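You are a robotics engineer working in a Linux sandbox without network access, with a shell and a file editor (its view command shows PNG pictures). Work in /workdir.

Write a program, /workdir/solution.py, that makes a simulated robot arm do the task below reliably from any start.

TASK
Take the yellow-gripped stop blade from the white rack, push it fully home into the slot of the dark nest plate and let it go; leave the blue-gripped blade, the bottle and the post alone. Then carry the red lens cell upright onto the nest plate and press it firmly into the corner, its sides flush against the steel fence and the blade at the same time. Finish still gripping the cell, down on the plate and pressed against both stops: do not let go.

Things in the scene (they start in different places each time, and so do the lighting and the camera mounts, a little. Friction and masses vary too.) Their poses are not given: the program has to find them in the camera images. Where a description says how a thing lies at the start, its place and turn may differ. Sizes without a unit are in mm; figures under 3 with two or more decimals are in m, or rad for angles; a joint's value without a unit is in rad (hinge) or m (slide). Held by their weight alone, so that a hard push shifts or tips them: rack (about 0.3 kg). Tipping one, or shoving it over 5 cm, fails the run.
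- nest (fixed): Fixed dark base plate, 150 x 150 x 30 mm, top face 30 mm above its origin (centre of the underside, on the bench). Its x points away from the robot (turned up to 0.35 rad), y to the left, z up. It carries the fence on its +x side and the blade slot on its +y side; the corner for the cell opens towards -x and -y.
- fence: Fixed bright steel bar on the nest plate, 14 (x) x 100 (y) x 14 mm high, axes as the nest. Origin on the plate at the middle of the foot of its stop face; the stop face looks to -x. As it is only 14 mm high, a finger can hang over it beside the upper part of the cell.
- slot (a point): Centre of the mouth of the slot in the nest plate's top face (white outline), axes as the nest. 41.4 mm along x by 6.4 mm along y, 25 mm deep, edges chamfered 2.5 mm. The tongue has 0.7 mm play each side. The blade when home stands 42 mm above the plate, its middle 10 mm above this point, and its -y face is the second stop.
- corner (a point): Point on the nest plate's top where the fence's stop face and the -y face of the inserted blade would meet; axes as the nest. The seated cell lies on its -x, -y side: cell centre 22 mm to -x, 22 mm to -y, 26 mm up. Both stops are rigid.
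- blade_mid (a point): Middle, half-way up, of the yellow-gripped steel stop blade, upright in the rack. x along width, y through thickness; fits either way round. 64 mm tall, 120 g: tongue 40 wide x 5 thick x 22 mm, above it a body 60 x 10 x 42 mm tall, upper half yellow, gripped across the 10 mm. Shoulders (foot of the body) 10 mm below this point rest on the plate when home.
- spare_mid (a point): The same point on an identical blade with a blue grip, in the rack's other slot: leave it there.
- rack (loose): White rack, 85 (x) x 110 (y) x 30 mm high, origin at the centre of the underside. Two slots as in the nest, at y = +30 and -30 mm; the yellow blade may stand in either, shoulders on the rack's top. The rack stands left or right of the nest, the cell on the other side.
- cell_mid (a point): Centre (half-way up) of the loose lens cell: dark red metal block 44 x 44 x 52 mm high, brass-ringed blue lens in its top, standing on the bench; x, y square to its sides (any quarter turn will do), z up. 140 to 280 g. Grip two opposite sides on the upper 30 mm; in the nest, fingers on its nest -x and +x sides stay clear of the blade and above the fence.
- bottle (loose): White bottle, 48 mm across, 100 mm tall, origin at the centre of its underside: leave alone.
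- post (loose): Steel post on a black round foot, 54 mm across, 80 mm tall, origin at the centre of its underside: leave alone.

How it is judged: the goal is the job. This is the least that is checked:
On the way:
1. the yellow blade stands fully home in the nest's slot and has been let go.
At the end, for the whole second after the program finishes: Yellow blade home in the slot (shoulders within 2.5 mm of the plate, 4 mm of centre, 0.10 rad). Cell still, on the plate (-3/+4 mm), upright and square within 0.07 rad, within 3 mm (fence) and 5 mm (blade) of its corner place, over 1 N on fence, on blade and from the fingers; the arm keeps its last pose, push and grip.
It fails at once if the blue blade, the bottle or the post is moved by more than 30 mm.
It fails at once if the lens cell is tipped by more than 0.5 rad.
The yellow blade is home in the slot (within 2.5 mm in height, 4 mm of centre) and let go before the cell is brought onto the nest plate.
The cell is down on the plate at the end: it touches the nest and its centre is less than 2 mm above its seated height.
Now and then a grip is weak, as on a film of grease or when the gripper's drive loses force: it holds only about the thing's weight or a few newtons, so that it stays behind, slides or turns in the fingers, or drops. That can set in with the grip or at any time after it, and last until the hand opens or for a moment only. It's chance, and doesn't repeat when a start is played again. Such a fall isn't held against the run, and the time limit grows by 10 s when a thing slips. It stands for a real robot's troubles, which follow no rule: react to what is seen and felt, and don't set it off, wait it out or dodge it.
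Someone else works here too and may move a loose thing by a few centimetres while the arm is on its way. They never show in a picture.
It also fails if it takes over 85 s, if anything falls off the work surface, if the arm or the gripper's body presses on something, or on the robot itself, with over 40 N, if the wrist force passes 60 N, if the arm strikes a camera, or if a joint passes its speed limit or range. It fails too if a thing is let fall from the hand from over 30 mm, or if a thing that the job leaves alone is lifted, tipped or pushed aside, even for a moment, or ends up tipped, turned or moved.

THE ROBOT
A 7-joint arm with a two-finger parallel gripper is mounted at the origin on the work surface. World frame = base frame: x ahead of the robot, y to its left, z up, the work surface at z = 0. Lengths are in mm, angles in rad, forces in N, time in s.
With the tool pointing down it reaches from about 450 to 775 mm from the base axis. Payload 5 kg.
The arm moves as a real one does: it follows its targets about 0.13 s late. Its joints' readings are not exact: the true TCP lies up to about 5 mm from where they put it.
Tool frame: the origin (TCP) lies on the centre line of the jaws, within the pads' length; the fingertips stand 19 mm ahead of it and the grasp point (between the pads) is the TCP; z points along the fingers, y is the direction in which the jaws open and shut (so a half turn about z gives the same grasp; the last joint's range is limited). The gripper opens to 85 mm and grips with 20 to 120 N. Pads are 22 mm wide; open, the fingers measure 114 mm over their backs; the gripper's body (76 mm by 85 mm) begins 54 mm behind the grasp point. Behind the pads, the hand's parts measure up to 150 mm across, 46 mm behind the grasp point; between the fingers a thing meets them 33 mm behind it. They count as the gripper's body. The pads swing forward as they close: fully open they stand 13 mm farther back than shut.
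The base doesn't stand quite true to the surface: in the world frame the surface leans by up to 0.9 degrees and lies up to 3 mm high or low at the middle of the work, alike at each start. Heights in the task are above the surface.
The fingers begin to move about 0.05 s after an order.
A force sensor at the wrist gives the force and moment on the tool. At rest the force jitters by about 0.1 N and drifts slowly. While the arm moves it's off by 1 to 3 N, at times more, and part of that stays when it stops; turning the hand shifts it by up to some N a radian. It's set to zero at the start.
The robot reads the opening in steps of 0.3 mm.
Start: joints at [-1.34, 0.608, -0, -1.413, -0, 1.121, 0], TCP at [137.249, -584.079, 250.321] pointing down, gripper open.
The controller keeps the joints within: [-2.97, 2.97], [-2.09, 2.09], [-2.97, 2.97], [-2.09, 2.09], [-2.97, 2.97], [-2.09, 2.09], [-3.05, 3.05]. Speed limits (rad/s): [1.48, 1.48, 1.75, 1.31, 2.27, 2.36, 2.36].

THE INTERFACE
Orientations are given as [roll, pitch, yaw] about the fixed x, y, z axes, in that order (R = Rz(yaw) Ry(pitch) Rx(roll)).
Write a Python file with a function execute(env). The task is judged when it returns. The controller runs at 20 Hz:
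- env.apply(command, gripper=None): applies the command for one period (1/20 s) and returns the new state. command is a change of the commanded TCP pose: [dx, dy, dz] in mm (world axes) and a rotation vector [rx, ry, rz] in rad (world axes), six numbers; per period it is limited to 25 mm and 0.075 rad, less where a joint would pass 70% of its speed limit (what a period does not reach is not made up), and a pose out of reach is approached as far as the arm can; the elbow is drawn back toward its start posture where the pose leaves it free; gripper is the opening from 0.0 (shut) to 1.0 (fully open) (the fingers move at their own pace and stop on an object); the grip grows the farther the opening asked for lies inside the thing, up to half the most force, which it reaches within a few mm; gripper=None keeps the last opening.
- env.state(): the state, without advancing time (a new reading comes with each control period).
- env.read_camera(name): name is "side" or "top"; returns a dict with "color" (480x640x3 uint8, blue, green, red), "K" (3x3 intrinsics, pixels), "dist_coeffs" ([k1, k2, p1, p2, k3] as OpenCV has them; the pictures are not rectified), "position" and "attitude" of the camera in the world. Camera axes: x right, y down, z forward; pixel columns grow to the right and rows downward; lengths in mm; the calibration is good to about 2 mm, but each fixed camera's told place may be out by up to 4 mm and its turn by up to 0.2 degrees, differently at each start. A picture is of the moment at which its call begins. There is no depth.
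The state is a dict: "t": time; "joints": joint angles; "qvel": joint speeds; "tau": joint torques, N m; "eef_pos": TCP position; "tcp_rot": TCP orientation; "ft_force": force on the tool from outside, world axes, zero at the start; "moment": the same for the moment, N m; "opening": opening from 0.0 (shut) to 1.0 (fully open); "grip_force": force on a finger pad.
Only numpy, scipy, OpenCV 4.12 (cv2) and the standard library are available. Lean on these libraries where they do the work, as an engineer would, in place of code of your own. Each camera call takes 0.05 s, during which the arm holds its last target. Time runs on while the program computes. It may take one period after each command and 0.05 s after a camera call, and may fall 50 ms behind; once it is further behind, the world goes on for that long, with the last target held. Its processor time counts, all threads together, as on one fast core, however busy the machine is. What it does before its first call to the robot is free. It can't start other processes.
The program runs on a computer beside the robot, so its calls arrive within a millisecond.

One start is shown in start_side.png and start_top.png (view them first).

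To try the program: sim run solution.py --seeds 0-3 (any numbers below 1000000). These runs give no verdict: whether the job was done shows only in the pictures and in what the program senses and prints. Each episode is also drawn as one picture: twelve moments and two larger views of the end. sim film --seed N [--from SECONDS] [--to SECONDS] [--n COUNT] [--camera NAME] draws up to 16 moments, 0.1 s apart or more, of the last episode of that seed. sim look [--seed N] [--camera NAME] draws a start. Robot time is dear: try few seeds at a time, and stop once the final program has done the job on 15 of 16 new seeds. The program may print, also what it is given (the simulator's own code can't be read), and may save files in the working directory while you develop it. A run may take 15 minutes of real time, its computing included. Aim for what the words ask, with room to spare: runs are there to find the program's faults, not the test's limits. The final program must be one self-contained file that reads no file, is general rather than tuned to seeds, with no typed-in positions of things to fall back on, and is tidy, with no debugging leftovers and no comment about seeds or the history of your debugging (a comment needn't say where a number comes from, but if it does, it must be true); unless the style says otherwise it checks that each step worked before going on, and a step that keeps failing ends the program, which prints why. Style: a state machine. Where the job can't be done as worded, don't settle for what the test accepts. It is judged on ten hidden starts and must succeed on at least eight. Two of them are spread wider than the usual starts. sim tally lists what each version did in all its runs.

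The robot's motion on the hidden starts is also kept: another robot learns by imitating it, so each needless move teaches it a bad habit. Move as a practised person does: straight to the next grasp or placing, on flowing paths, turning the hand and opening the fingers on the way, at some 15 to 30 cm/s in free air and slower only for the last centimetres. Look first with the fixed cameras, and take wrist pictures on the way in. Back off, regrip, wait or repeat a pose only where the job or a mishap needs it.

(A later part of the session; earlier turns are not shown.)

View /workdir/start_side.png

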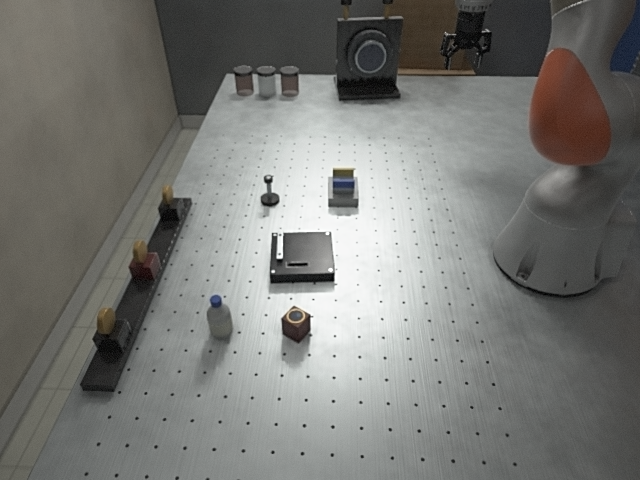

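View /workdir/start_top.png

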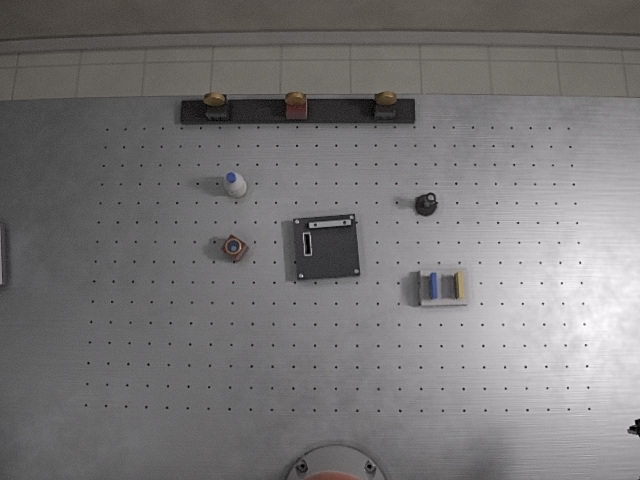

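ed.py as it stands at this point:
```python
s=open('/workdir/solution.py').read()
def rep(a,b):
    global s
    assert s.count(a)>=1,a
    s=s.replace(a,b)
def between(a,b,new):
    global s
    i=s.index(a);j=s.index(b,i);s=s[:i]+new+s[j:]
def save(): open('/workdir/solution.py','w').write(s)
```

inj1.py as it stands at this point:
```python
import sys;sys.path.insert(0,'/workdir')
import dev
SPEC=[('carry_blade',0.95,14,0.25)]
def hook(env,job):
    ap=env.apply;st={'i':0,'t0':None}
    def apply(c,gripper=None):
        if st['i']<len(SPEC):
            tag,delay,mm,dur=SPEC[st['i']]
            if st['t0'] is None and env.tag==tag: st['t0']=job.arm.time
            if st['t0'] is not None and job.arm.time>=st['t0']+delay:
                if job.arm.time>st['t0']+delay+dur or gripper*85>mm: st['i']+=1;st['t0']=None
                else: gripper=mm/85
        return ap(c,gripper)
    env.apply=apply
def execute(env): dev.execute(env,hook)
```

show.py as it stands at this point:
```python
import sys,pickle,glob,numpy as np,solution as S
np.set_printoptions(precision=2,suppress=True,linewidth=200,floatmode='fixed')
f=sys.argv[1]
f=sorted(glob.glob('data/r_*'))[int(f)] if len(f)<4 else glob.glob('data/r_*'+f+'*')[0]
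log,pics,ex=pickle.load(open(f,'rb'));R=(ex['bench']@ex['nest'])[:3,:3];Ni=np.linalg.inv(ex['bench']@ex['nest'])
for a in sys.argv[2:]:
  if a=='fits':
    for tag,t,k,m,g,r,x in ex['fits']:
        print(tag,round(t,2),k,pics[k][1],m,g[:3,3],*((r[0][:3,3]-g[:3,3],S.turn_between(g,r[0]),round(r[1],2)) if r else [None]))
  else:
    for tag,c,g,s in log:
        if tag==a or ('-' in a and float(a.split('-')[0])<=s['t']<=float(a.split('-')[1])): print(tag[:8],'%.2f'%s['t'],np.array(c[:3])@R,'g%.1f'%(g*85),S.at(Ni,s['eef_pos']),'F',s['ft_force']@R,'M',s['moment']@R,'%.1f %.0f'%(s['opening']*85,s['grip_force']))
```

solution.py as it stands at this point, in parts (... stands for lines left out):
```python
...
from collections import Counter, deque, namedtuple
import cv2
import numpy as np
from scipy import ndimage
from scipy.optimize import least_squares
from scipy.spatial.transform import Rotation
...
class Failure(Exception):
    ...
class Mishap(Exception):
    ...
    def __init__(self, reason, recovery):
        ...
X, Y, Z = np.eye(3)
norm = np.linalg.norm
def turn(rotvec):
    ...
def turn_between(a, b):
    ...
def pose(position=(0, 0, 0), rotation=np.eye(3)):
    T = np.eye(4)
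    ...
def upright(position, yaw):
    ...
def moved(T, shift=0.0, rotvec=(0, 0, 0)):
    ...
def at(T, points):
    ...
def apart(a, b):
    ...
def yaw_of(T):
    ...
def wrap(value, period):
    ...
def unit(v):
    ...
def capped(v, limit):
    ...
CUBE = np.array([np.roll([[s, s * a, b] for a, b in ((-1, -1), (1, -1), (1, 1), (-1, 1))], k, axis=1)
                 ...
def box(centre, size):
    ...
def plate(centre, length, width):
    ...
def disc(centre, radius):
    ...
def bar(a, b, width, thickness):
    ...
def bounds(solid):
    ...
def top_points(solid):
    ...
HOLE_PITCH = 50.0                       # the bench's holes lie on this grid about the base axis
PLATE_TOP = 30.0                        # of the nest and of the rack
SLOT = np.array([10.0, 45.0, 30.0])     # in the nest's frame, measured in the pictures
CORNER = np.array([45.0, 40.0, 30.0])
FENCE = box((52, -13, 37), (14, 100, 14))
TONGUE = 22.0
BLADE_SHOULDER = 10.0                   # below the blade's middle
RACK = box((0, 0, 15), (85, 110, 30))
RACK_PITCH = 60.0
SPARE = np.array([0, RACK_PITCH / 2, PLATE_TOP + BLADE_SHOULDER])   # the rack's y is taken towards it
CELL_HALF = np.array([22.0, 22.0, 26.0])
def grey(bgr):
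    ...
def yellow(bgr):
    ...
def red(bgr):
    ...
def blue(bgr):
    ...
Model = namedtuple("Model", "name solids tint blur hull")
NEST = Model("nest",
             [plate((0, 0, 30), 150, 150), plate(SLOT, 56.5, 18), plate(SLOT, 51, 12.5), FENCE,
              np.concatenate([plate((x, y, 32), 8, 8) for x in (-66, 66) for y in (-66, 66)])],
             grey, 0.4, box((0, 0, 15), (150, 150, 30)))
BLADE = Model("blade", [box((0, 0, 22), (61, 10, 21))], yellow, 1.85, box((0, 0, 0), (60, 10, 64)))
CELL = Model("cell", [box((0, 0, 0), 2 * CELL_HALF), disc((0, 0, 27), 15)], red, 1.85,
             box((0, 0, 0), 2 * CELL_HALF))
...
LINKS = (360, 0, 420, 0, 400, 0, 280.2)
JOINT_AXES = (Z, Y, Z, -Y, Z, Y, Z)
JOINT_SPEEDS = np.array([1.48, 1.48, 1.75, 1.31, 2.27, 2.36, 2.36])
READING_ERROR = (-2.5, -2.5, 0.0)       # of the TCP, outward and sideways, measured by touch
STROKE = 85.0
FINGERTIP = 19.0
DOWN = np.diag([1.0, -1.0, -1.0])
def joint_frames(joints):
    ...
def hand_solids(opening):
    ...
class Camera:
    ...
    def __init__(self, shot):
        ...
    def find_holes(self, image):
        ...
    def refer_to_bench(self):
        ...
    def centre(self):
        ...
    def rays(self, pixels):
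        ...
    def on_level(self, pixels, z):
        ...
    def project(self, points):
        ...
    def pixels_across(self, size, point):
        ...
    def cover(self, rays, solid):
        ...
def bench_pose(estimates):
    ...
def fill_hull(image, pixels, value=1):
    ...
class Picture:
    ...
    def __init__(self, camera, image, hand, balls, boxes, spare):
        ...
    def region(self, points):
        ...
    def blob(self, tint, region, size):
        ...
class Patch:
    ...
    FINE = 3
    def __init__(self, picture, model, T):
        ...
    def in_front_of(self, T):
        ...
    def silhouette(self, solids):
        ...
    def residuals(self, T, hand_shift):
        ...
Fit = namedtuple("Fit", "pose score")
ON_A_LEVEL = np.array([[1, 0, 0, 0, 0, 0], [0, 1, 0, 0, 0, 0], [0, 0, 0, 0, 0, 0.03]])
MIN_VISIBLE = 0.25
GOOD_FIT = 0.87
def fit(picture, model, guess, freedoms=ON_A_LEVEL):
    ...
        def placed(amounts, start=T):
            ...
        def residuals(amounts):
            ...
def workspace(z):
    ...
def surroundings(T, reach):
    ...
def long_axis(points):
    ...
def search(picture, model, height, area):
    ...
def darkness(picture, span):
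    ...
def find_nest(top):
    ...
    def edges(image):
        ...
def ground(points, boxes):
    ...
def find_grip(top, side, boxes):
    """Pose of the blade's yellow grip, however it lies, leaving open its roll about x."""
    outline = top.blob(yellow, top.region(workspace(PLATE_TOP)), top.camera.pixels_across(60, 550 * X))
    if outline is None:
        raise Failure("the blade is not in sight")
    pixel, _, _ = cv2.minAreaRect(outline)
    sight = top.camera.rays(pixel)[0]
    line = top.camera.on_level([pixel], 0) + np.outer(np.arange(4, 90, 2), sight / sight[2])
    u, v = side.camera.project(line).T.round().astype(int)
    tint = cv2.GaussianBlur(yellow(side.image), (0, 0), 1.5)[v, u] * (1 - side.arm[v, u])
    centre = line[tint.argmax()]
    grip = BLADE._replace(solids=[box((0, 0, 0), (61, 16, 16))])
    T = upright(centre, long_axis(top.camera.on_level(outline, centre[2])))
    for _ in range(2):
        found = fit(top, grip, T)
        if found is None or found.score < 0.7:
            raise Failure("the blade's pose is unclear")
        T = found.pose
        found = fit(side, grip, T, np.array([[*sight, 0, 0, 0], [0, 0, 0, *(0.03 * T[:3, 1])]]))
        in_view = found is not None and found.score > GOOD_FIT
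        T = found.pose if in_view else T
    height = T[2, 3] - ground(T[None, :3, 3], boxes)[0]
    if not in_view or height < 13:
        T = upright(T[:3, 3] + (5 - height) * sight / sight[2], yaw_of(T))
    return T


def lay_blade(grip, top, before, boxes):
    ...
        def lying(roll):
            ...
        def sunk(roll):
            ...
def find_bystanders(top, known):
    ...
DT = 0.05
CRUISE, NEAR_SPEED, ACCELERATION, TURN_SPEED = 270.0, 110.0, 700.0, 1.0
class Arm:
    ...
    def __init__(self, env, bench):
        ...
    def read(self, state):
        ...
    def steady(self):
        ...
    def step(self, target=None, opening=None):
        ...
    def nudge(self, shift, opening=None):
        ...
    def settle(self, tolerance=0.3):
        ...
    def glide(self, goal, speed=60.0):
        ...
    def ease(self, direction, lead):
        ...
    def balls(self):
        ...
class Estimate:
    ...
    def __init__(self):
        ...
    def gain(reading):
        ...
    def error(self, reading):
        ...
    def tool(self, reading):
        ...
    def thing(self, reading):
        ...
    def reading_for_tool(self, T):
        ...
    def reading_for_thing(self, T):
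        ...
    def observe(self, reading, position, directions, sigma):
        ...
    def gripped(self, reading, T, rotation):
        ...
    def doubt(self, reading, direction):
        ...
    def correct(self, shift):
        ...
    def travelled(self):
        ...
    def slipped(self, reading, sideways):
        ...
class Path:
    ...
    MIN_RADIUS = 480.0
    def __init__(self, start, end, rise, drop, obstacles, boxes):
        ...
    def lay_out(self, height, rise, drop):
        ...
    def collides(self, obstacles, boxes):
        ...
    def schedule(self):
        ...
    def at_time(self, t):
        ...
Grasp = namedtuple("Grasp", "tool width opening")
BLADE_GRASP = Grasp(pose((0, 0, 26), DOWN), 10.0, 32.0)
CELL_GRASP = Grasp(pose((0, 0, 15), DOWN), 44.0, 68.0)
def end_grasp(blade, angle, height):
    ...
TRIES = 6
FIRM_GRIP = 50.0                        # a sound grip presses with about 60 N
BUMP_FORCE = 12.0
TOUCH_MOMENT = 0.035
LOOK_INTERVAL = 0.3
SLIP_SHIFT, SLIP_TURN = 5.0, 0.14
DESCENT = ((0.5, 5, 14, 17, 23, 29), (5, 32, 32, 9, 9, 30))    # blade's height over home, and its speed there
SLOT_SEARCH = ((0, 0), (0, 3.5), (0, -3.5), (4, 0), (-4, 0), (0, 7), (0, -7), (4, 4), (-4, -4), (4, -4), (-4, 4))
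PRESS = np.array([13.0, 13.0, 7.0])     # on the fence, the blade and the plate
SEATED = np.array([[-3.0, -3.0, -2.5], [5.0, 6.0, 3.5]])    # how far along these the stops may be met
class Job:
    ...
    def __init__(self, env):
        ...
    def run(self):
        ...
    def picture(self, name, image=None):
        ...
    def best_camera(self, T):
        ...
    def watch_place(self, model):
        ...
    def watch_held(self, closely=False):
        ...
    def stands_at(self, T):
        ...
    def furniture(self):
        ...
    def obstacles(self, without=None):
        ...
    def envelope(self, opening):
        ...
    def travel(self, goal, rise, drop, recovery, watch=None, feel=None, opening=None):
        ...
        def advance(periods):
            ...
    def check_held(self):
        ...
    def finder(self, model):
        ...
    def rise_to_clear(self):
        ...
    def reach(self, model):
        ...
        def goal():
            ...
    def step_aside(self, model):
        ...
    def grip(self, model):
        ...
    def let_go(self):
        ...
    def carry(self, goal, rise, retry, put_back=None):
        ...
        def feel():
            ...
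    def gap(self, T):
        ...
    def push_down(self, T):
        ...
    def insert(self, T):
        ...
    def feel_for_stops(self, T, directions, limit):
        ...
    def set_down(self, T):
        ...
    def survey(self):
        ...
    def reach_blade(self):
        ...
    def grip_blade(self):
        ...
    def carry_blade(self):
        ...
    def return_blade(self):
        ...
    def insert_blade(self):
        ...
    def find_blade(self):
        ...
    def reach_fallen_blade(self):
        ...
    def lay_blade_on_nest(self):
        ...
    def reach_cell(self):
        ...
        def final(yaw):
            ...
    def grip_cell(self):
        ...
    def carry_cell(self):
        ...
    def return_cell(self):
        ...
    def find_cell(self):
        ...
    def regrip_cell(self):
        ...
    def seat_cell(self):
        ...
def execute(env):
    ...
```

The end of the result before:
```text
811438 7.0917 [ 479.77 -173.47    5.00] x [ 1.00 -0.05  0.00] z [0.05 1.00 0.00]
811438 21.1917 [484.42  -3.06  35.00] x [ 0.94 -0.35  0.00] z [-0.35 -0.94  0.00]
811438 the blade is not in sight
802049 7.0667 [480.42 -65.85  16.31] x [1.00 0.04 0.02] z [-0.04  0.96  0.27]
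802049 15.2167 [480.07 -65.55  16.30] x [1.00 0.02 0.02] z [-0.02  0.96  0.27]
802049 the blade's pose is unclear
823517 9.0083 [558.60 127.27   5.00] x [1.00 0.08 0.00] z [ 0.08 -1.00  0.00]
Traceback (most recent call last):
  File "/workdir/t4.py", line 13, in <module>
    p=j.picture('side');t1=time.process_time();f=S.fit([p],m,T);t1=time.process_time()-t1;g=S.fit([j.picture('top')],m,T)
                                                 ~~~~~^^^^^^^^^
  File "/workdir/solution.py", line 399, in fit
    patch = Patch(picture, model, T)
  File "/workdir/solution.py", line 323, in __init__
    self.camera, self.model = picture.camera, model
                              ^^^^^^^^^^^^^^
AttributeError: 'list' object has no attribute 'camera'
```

```bash
cd /workdir; sed -i 's/S.fit(\[p\],/S.fit(p,/; s/S.fit(\[j.picture(.top.)\],/S.fit(j.picture("top"),/' t4.py; cat > t8.py <<'E'
import sys;sys.argv=['',"802049"]
import solution as S
of=S.fit
def f(p,m,g,*a):
    r=of(p,m,g,*a);print(m.name,p.camera.centre.round(),g[:3,3],r and (r.pose[:3,3],round(r.score,3)),S.Patch(p,m,g).visible);return r
S.fit=f
exec(open('t7.py').read())
E
python3 t8.py | head -12
```

```text
nest [ 350.00   30.00 1396.00] [476.00  36.00   0.00] (array([476.04,  37.00,   0.00]), np.float64(0.746)) 0.9997374391220852
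blade [ 350.00   30.00 1396.00] [ 479.71 -264.46   40.00] (array([ 479.09, -265.47,   40.00]), np.float64(0.993)) 0.9937081995475862
cell [ 350.00   30.00 1396.00] [402.49 351.54  26.00] (array([401.67, 347.96,  26.00]), np.float64(0.969)) 0.9974349419136891
cell [ 350.00   30.00 1396.00] [402.49 351.54  26.00] (array([401.67, 347.95,  26.00]), np.float64(0.969)) 0.9978187609193887
blade [ 350.00   30.00 1396.00] [481.18 -65.52  14.00] (array([480.68, -65.97,  14.00]), np.float64(0.968)) 0.9944540668174291
blade [491.00 902.00 799.00] [480.68 -65.97  14.00] (array([480.47, -65.82,  16.25]), np.float64(0.979)) 0.7182250008181206
blade [ 350.00   30.00 1396.00] [480.47 -65.82  16.25] (array([480.42, -65.85,  16.25]), np.float64(0.969)) 0.9944682268580903
blade [491.00 902.00 799.00] [480.42 -65.85  16.25] (array([480.42, -65.85,  16.31]), np.float64(0.979)) 0.7908022883809465
blade [ 350.00   30.00 1396.00] [481.45 -87.02  10.43] (array([481.34, -86.17,  10.43]), np.float64(0.997)) 0.9958087580383793
802049 7.0667 [480.42 -65.85  16.31] x [1.00 0.04 0.02] z [-0.04  0.96  0.27]
blade [ 350.00   30.00 1396.00] [479.96 -65.54  14.00] (array([480.26, -65.69,  14.00]), np.float64(0.97)) 0.994446810450473
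blade [491.00 902.00 799.00] [480.26 -65.69  14.00] (array([480.06, -65.55,  16.15]), np.float64(0.979)) 0.7100376815283855
```

```bash
cd /workdir; python3 - <<'E'
from ed import *
rep("if not in_view or height < 13:","if not in_view or height < 11 or T[2, 3] < 21:      # lower than it could lean on anything")
save()
E
sim run inj1.py --seeds 12,3,6
```

```text
seed 12: stopped at 21.02 s: the force at the wrist passed 60 N (21.02 s, 0.14 s of it while the program computed)
  peaks (forces smoothed over 0.04 s; joint_speed as a share of its limit): {'wrist_N': 60.97, 'joint_speed': 0.49}
  printed:
    5.3 s, carry_blade: the blade has left the fingers
seed 3: stopped at 29.99 s: the force at the wrist passed 60 N (29.99 s, 0.12 s of it while the program computed)
  peaks (forces smoothed over 0.04 s; joint_speed as a share of its limit): {'wrist_N': 62.18, 'joint_speed': 0.67}; upsets: ['cell was moved 25 mm at 18.4 s']
  printed:
    5.3 s, carry_blade: the blade has left the fingers
seed 6: ran (39.47 s, 0.17 s of it while the program computed)
  peaks (forces smoothed over 0.04 s; joint_speed as a share of its limit): {'wrist_N': 29.72, 'joint_speed': 0.68}
  printed:
    7.4 s, carry_blade: the blade has left the fingers
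    27.4 s, insert_blade: the blade is not home
    survey@0.0 reach_blade@0.1 grip_blade@5.0 carry_blade@5.9 find_blade@7.4 reach_fallen_blade@9.0 grip_blade@13.8 reach_fallen_blade@17.9 grip_blade@21.6 carry_blade@22.3 insert_blade@24.4 find_blade@27.4 reach_cell@30.1 grip_cell@32.3 carry_cell@33.0 seat_cell@35.1
    est [-0.25  0.18  0.69 -2.7  -2.44 -0.32  0.03 -0.   15.21]
    after [12.56 12.89  7.93] [12.78 12.85  7.62] [12.5  12.87  7.55] [12.57 12.84  7.38] grip 62 cell-seat [-0.24  2.2  -0.76]
    REC /workdir/data/r_1799223026512370810.pkl
seed 3 drawn, picture: /workdir/pics/film_36_3.png
seed 6 drawn, picture: /workdir/pics/film_36_6.png
seed 12 drawn, picture: /workdir/pics/film_36_12.png
3 run
```

```bash
cd /workdir; sim film --seed 12 --from 12 --to 21.1 --n 16; sim film --seed 3 --from 19 --to 30 --n 16; ls -t pics | head -2
```

```text
picture: /workdir/pics/part_0_12.png
picture: /workdir/pics/part_1_3.png
part_1_3.png
part_0_12.png
```

View /workdir/pics/part_0_12.png

View /workdir/pics/part_1_3.png

```bash
cd /workdir; python3 show.py 026512 12.6-27.4 | cut -c1-150 | awk 'NR%4==0'
```

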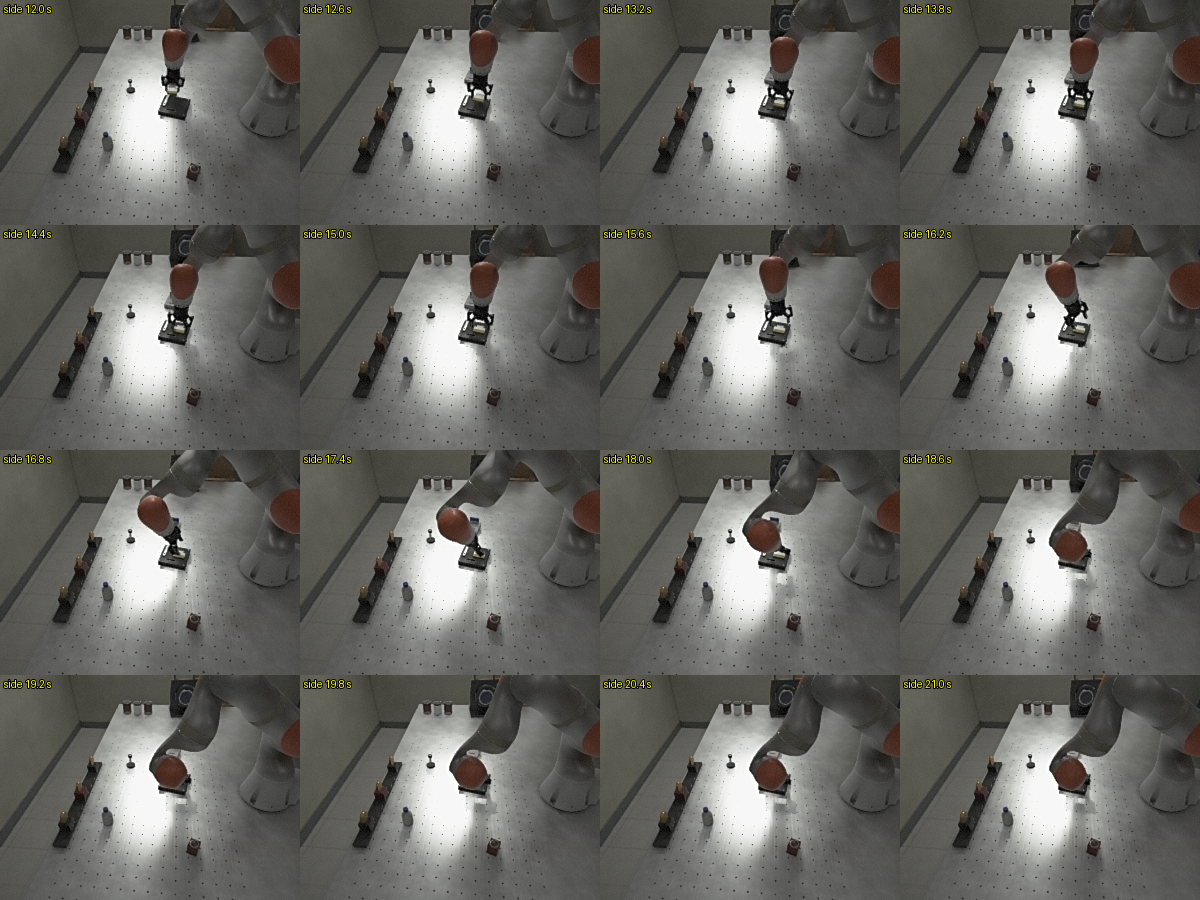

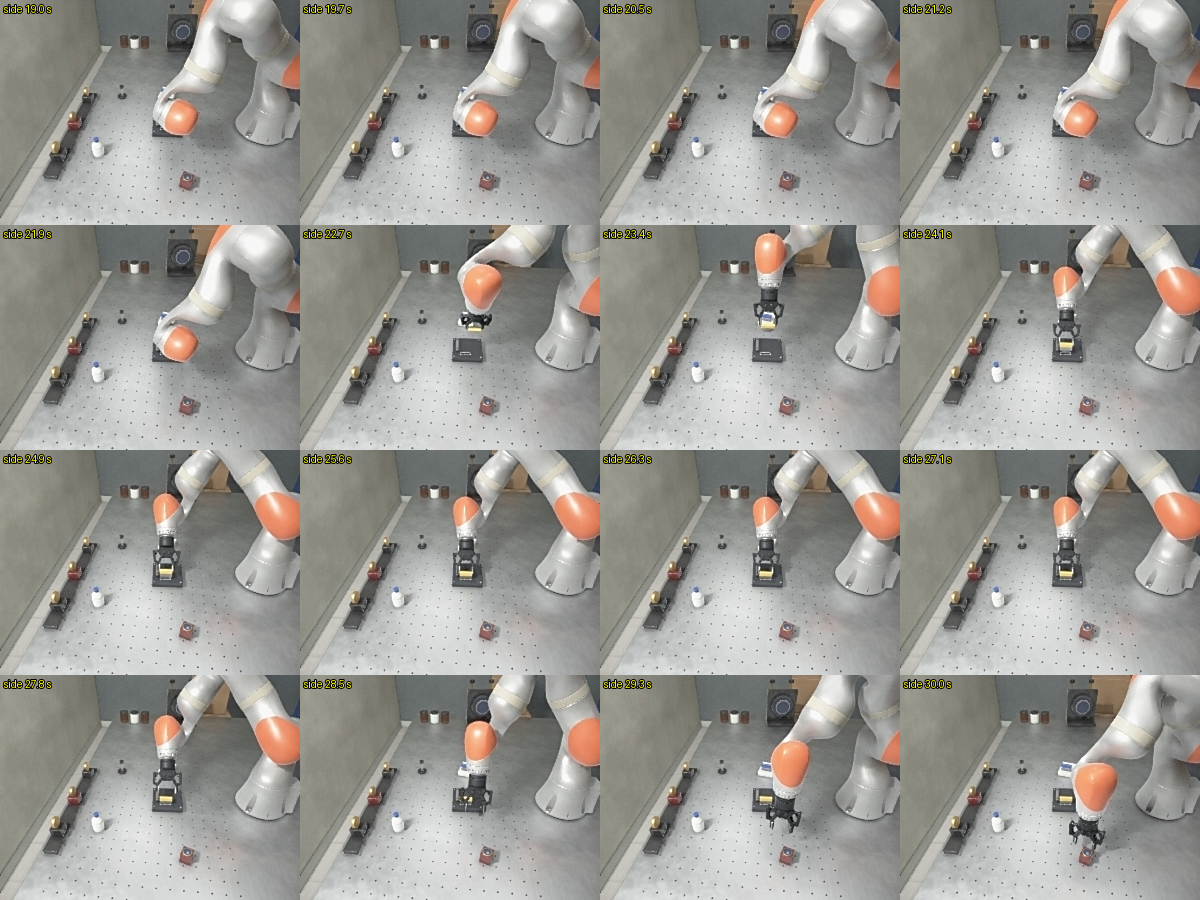

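```text
reach_fa 12.77 [-0.00 -0.00 -0.40] g78.0 [  5.78 146.28  14.82] F [-0.60 -1.84 -0.02] M [-0.03  0.02 -0.06] 78.0 0
reach_fa 12.97 [-0.00 -0.00 -0.40] g78.0 [  5.78 146.27  13.22] F [-0.66 -1.27 -0.04] M [-0.03  0.02 -0.06] 78.0 0
reach_fa 13.17 [-0.00 -0.00 -0.40] g78.0 [  5.78 146.28  11.62] F [-0.36 -1.19 -0.10] M [-0.03  0.03 -0.04] 78.0 0
reach_fa 13.37 [-0.00 -0.00 -0.40] g78.0 [  5.83 146.29  10.06] F [-2.69 -2.61 10.63] M [-0.14  0.04 -0.09] 78.0 5
reach_fa 13.57 [0.01 0.00 1.98] g78.0 [  5.75 146.26  11.83] F [-0.87 -1.83 -0.10] M [-0.06  0.02 -0.08] 78.0 0
reach_fa 13.77 [0.00 0.00 0.00] g78.0 [  5.87 146.30  16.64] F [-0.67 -1.20  0.40] M [-0.03  0.03 -0.06] 78.0 0
grip_bla 13.97 [0.00 0.00 0.00] g74.3 [  5.84 146.28  17.04] F [-0.76 -1.67 -0.18] M [-0.03  0.02 -0.05] 75.7 0
grip_bla 14.17 [0.00 0.00 0.00] g69.5 [  5.82 146.29  17.06] F [-0.75 -1.63  0.11] M [-0.03  0.03 -0.06] 70.7 0
grip_bla 14.37 [0.00 0.00 0.00] g64.7 [  5.83 146.29  17.06] F [-0.68 -1.57  0.05] M [-0.03  0.03 -0.05] 65.9 0
grip_bla 14.57 [0.00 0.00 0.00] g59.9 [  5.83 146.30  17.06] F [-0.65 -1.41  0.01] M [-0.03  0.02 -0.06] 61.2 0
grip_bla 14.77 [-0.00 -0.00  1.30] g0.0 [  6.05 146.36  17.54] F [-2.86 -2.22 15.44] M [-0.23  0.58 -0.05] 57.9 61
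grip_bla 14.97 [-0.18 -1.05 11.89] g0.0 [  5.62 146.19  24.71] F [-1.15 -1.33 -4.01] M [-0.01  0.03 -0.05] 57.6 64
grip_bla 15.17 [ -1.76 -10.25   3.85] g0.0 [  4.12 135.14  59.29] F [-0.50  0.80  0.57] M [ 0.07  0.00 -0.07] 57.6 64
grip_bla 15.37 [ -2.29 -13.30  -0.00] g0.0 [-4.11 84.86 74.36] F [-0.74 -2.32 -0.35] M [-0.11  0.01 -0.04] 57.6 64
grip_bla 15.57 [-1.43 -8.30 -1.65] g0.0 [-15.10  21.09  74.69] F [-2.22 -3.78 -1.21] M [-0.23  0.06 -0.05] 57.6 64
grip_bla 15.77 [-0.00  0.00 -1.81] g0.0 [-21.31 -13.05  65.24] F [-1.03 -4.24 -2.01] M [-0.16  0.06 -0.05] 57.6 64
grip_bla 15.97 [0.00 0.00 0.00] g0.0 [-22.43 -17.15  56.13] F [-1.16 -1.62 -1.30] M [-0.05  0.04 -0.07] 57.6 64
grip_bla 16.17 [0.00 0.00 0.00] g0.0 [-22.39 -17.34  55.96] F [-1.09 -1.45 -0.84] M [-0.04  0.04 -0.06] 57.6 64
grip_bla 16.37 [-0.00  0.00 -0.35] g0.0 [-22.37 -17.34  55.48] F [-1.04 -1.50 -0.83] M [-0.04  0.03 -0.07] 57.6 64
grip_bla 16.57 [-0.00  0.00 -0.35] g0.0 [-22.38 -17.35  54.14] F [-0.54 -1.23 -1.24] M [-0.03  0.03 -0.05] 57.6 64
grip_bla 16.77 [-0.00  0.00 -0.35] g0.0 [-22.38 -17.34  52.73] F [-0.45 -1.82 -1.40] M [-0.04  0.02 -0.05] 57.6 64
grip_bla 16.97 [-0.00  0.00 -0.35] g0.0 [-22.39 -17.34  51.33] F [-0.85 -1.41 -1.15] M [-0.03  0.02 -0.05] 57.6 64
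grip_bla 17.17 [-0.00  0.00 -0.35] g0.0 [-22.39 -17.33  49.93] F [-0.92 -0.99 -1.12] M [-0.04  0.04 -0.04] 57.6 64
grip_bla 17.37 [-0.00  0.00 -0.35] g0.0 [-22.38 -17.33  48.54] F [-1.03 -1.10 -1.11] M [-0.02  0.03 -0.04] 57.6 64
grip_bla 17.57 [-0.00  0.00 -0.35] g0.0 [-22.38 -17.34  47.14] F [-0.89 -0.96  1.47] M [-0.02  0.05 -0.04] 57.6 65
grip_bla 17.77 [0.00 0.00 0.00] g74.0 [-22.25 -17.33  47.05] F [-3.75 -1.01 12.37] M [-0.06  0.71 -0.05] 57.6 66
reach_fa 17.97 [-0.00  0.00  2.25] g74.0 [-22.38 -17.34  47.39] F [-1.01 -1.33 -0.85] M [-0.02  0.04 -0.06] 73.9 0
reach_fa 18.17 [ 0.00 -0.00  5.50] g74.0 [-22.43 -17.34  58.99] F [-0.98 -2.21 -0.32] M [-0.03  0.04 -0.06] 73.9 0
reach_fa 18.37 [ 0.00 -0.16  2.00] g78.0 [-22.42 -17.03  77.41] F [-1.46 -0.19  0.72] M [-0.05  0.04 -0.04] 78.0 0
reach_fa 18.57 [ 0.00 -0.42  1.54] g78.0 [-22.75 -18.14  86.16] F [-0.64 -0.61 -0.33] M [-0.24  0.04 -0.05] 78.0 0
reach_fa 18.77 [ 0.01 -1.32  0.58] g78.0 [-22.80 -20.31  91.85] F [-0.94 -0.72  0.20] M [-0.38  0.04 -0.04] 78.0 0
reach_fa 18.97 [ 0.01 -1.53 -1.45] g78.0 [-22.78 -25.41  93.88] F [-1.06 -1.06  0.89] M [-0.55  0.04 -0.06] 78.0 0
reach_fa 19.17 [ 0.00 -0.57 -8.98] g78.0 [-22.50 -31.74  83.34] F [-1.83 -2.32  0.55] M [-0.74  0.04 -0.02] 78.0 0
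reach_fa 19.37 [-0.00 -0.00 -0.84] g78.0 [-22.42 -34.65  59.74] F [-0.96 -1.49 -1.69] M [-0.88  0.04 -0.02] 78.0 0
reach_fa 19.57 [0.00 0.00 0.00] g78.0 [-22.32 -34.52  54.86] F [-0.79 -1.00 -0.14] M [-0.82  0.05 -0.03] 78.0 0
reach_fa 19.77 [-0.00 -0.00 -0.40] g78.0 [-22.26 -34.54  53.91] F [-0.84 -1.39  0.08] M [-0.81  0.03 -0.03] 78.0 0
reach_fa 19.97 [-0.00 -0.00 -0.40] g78.0 [-22.26 -34.53  52.36] F [-0.78 -0.72  0.22] M [-0.79  0.04 -0.01] 78.0 0
reach_fa 20.17 [-0.00 -0.00 -0.40] g78.0 [-22.26 -34.53  50.75] F [-0.73 -0.58  0.11] M [-0.79  0.03 -0.01] 78.0 0
reach_fa 20.37 [-0.00 -0.00 -0.40] g78.0 [-22.26 -34.53  49.16] F [-1.08 -0.77 -0.22] M [-0.82  0.05 -0.02] 78.0 0
reach_fa 20.57 [-0.00 -0.00 -0.40] g78.0 [-22.27 -34.53  47.56] F [-0.72 -1.30  0.36] M [-0.81  0.03 -0.03] 78.0 0
reach_fa 20.77 [-0.00 -0.00 -0.40] g78.0 [-22.27 -34.53  45.96] F [-0.74 -0.98 -0.02] M [-0.81  0.04 -0.02] 78.0 0
reach_fa 20.97 [-0.00 -0.00 -0.40] g78.0 [-22.26 -34.53  44.36] F [-1.31 -0.67 -0.12] M [-0.82  0.04 -0.03] 78.0 0
reach_fa 21.17 [-0.00 -0.00 -0.40] g78.0 [-22.22 -34.49  42.89] F [-1.82 -3.67 10.15] M [ 0.27 -0.23  0.04] 78.0 5
reach_fa 21.37 [0.01 0.01 1.61] g78.0 [-22.26 -34.53  44.09] F [-0.72 -0.80 -0.62] M [-0.83  0.03 -0.02] 78.0 0
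reach_fa 21.57 [0.00 0.00 0.00] g78.0 [-22.20 -34.50  47.94] F [-1.14 -0.93  0.02] M [-0.80  0.06 -0.01] 78.0 0
grip_bla 21.77 [0.00 0.00 0.00] g70.5 [-22.23 -34.48  48.27] F [-0.96 -0.71 -0.07] M [-0.81  0.04 -0.02] 73.0 0
grip_bla 21.97 [0.00 0.00 0.00] g65.7 [-22.22 -34.48  48.28] F [-0.94 -0.83 -0.27] M [-0.82  0.04 -0.03] 66.8 0
grip_bla 22.17 [0.00 0.00 0.00] g60.9 [-22.23 -34.49  48.28] F [-0.94 -0.69 -0.14] M [-0.81  0.05 -0.02] 62.1 0
carry_bl 22.37 [-0.00  0.00  1.31] g0.0 [-22.14 -34.38  48.68] F [-1.47 -2.39  9.21] M [0.34 0.14 0.07] 57.6 62
carry_bl 22.57 [ 0.00 -0.00  8.25] g0.0 [-22.34 -34.54  55.78] F [-1.15 -0.82 -3.29] M [-1.07  0.06 -0.00] 57.3 64
carry_bl 22.77 [-0.00  0.00 11.24] g0.0 [-22.18 -34.63  83.96] F [-1.25 -1.30 -2.87] M [-1.05  0.06  0.00] 57.3 64
carry_bl 22.97 [-0.00  0.00 10.83] g0.0 [-22.12 -34.91 126.75] F [-0.85 -0.40 -1.12] M [-0.92  0.04 -0.03] 57.3 64
carry_bl 23.17 [ 0.23  0.64 10.79] g0.0 [-22.36 -34.65 169.75] F [-1.99 -2.80 -1.86] M [-0.75  0.03 -0.03] 57.3 64
carry_bl 23.37 [1.67 4.67 4.57] g0.0 [-20.70 -29.37 209.81] F [-2.27 -0.92 -0.06] M [-0.45  0.05 -0.02] 57.3 64
carry_bl 23.57 [2.04 5.72 1.19] g0.0 [-14.51 -11.87 229.67] F [-0.78 -1.04  0.80] M [-0.21  0.02 -0.06] 57.3 64
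carry_bl 23.77 [ 1.89  5.28 -2.28] g0.0 [ -6.49  10.47 234.78] F [-1.61 -1.24  0.01] M [ 0.02  0.04 -0.07] 57.3 64
carry_bl 23.97 [ 1.19  3.32 -7.18] g0.0 [  0.86  30.75 225.54] F [-0.11 -1.12  0.54] M [ 0.26 -0.00 -0.04] 57.3 64
carry_bl 24.17 [  1.01   2.83 -14.32] g0.0 [  5.98  44.57 195.03] F [-1.35 -1.67  1.49] M [ 0.48  0.00 -0.08] 57.3 64
carry_bl 24.37 [  0.71   1.99 -14.48] g0.0 [ 10.07  55.65 140.78] F [-0.47 -0.21 -0.11] M [ 0.80 -0.01 -0.07] 57.3 64
insert_b 24.57 [0.00 0.00 0.00] g0.0 [11.68 62.09 97.60] F [-0.69 -0.43 -3.45] M [ 1.09  0.00 -0.07] 57.3 64
insert_b 24.77 [-0.00  0.00 -0.91] g0.0 [12.31 62.38 92.98] F [-1.41 -1.45 -0.38] M [ 0.95 -0.02 -0.08] 57.3 64
insert_b 24.97 [-0.00 -0.00 -0.45] g0.0 [12.33 62.36 89.48] F [-0.51 -1.47 -0.55] M [ 0.93 -0.01 -0.07] 57.3 64
insert_b 25.17 [-0.00 -0.00 -0.45] g0.0 [12.35 62.36 87.49] F [-0.72 -0.70 -0.33] M [ 0.94 -0.02 -0.07] 57.3 64
insert_b 25.37 [-0.00 -0.00 -0.45] g0.0 [12.34 62.37 85.68] F [-0.76 -0.82  0.01] M [ 0.94 -0.02 -0.05] 57.3 64
insert_b 25.57 [-0.00 -0.00  0.74] g0.0 [12.35 62.26 84.11] F [-0.97 -0.73  7.96] M [-0.34  0.06 -0.14] 57.3 65
insert_b 25.77 [-0.07 -0.32 -0.02] g0.0 [12.31 62.24 84.21] F [-0.50 -0.81  4.81] M [ 0.18 -0.06 -0.06] 57.3 65
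insert_b 25.97 [-0.00 -0.00 -0.25] g0.0 [12.80 61.73 84.02] F [-2.54 -1.44 -0.15] M [ 0.89  0.32 -0.34] 57.3 64
insert_b 26.17 [-0.16  0.00 -0.46] g0.0 [13.02 61.75 83.24] F [-5.02 -1.32  0.14] M [ 0.81  0.79 -0.71] 57.3 64
insert_b 26.37 [-0.08  0.00 -1.60] g0.0 [12.67 61.80 81.05] F [-2.63 -1.21 -0.20] M [ 0.86  0.34 -0.37] 57.3 64
insert_b 26.57 [-0.00 -0.00 -1.60] g0.0 [12.53 61.84 75.52] F [-1.33 -1.38 -0.25] M [ 0.92  0.12 -0.17] 57.3 64
insert_b 26.77 [ 0.00 -0.00 -0.67] g0.0 [12.48 61.83 69.51] F [-1.42 -0.96 -0.27] M [ 0.92  0.13 -0.19] 57.3 64
insert_b 26.97 [-0.00  0.00 -0.25] g0.0 [12.45 61.82 66.63] F [-1.93 -1.24 -0.45] M [ 0.91  0.18 -0.24] 57.3 64
insert_b 27.17 [-0.10  0.02  0.03] g0.0 [12.40 61.74 66.34] F [-2.76 -0.78  7.76] M [-0.17  0.14 -0.37] 57.3 65
insert_b 27.37 [0.00 0.00 0.00] g74.0 [12.24 61.91 66.20] F [-0.91 -1.42  1.02] M [ 0.77 -0.01 -0.08] 70.1 0
```

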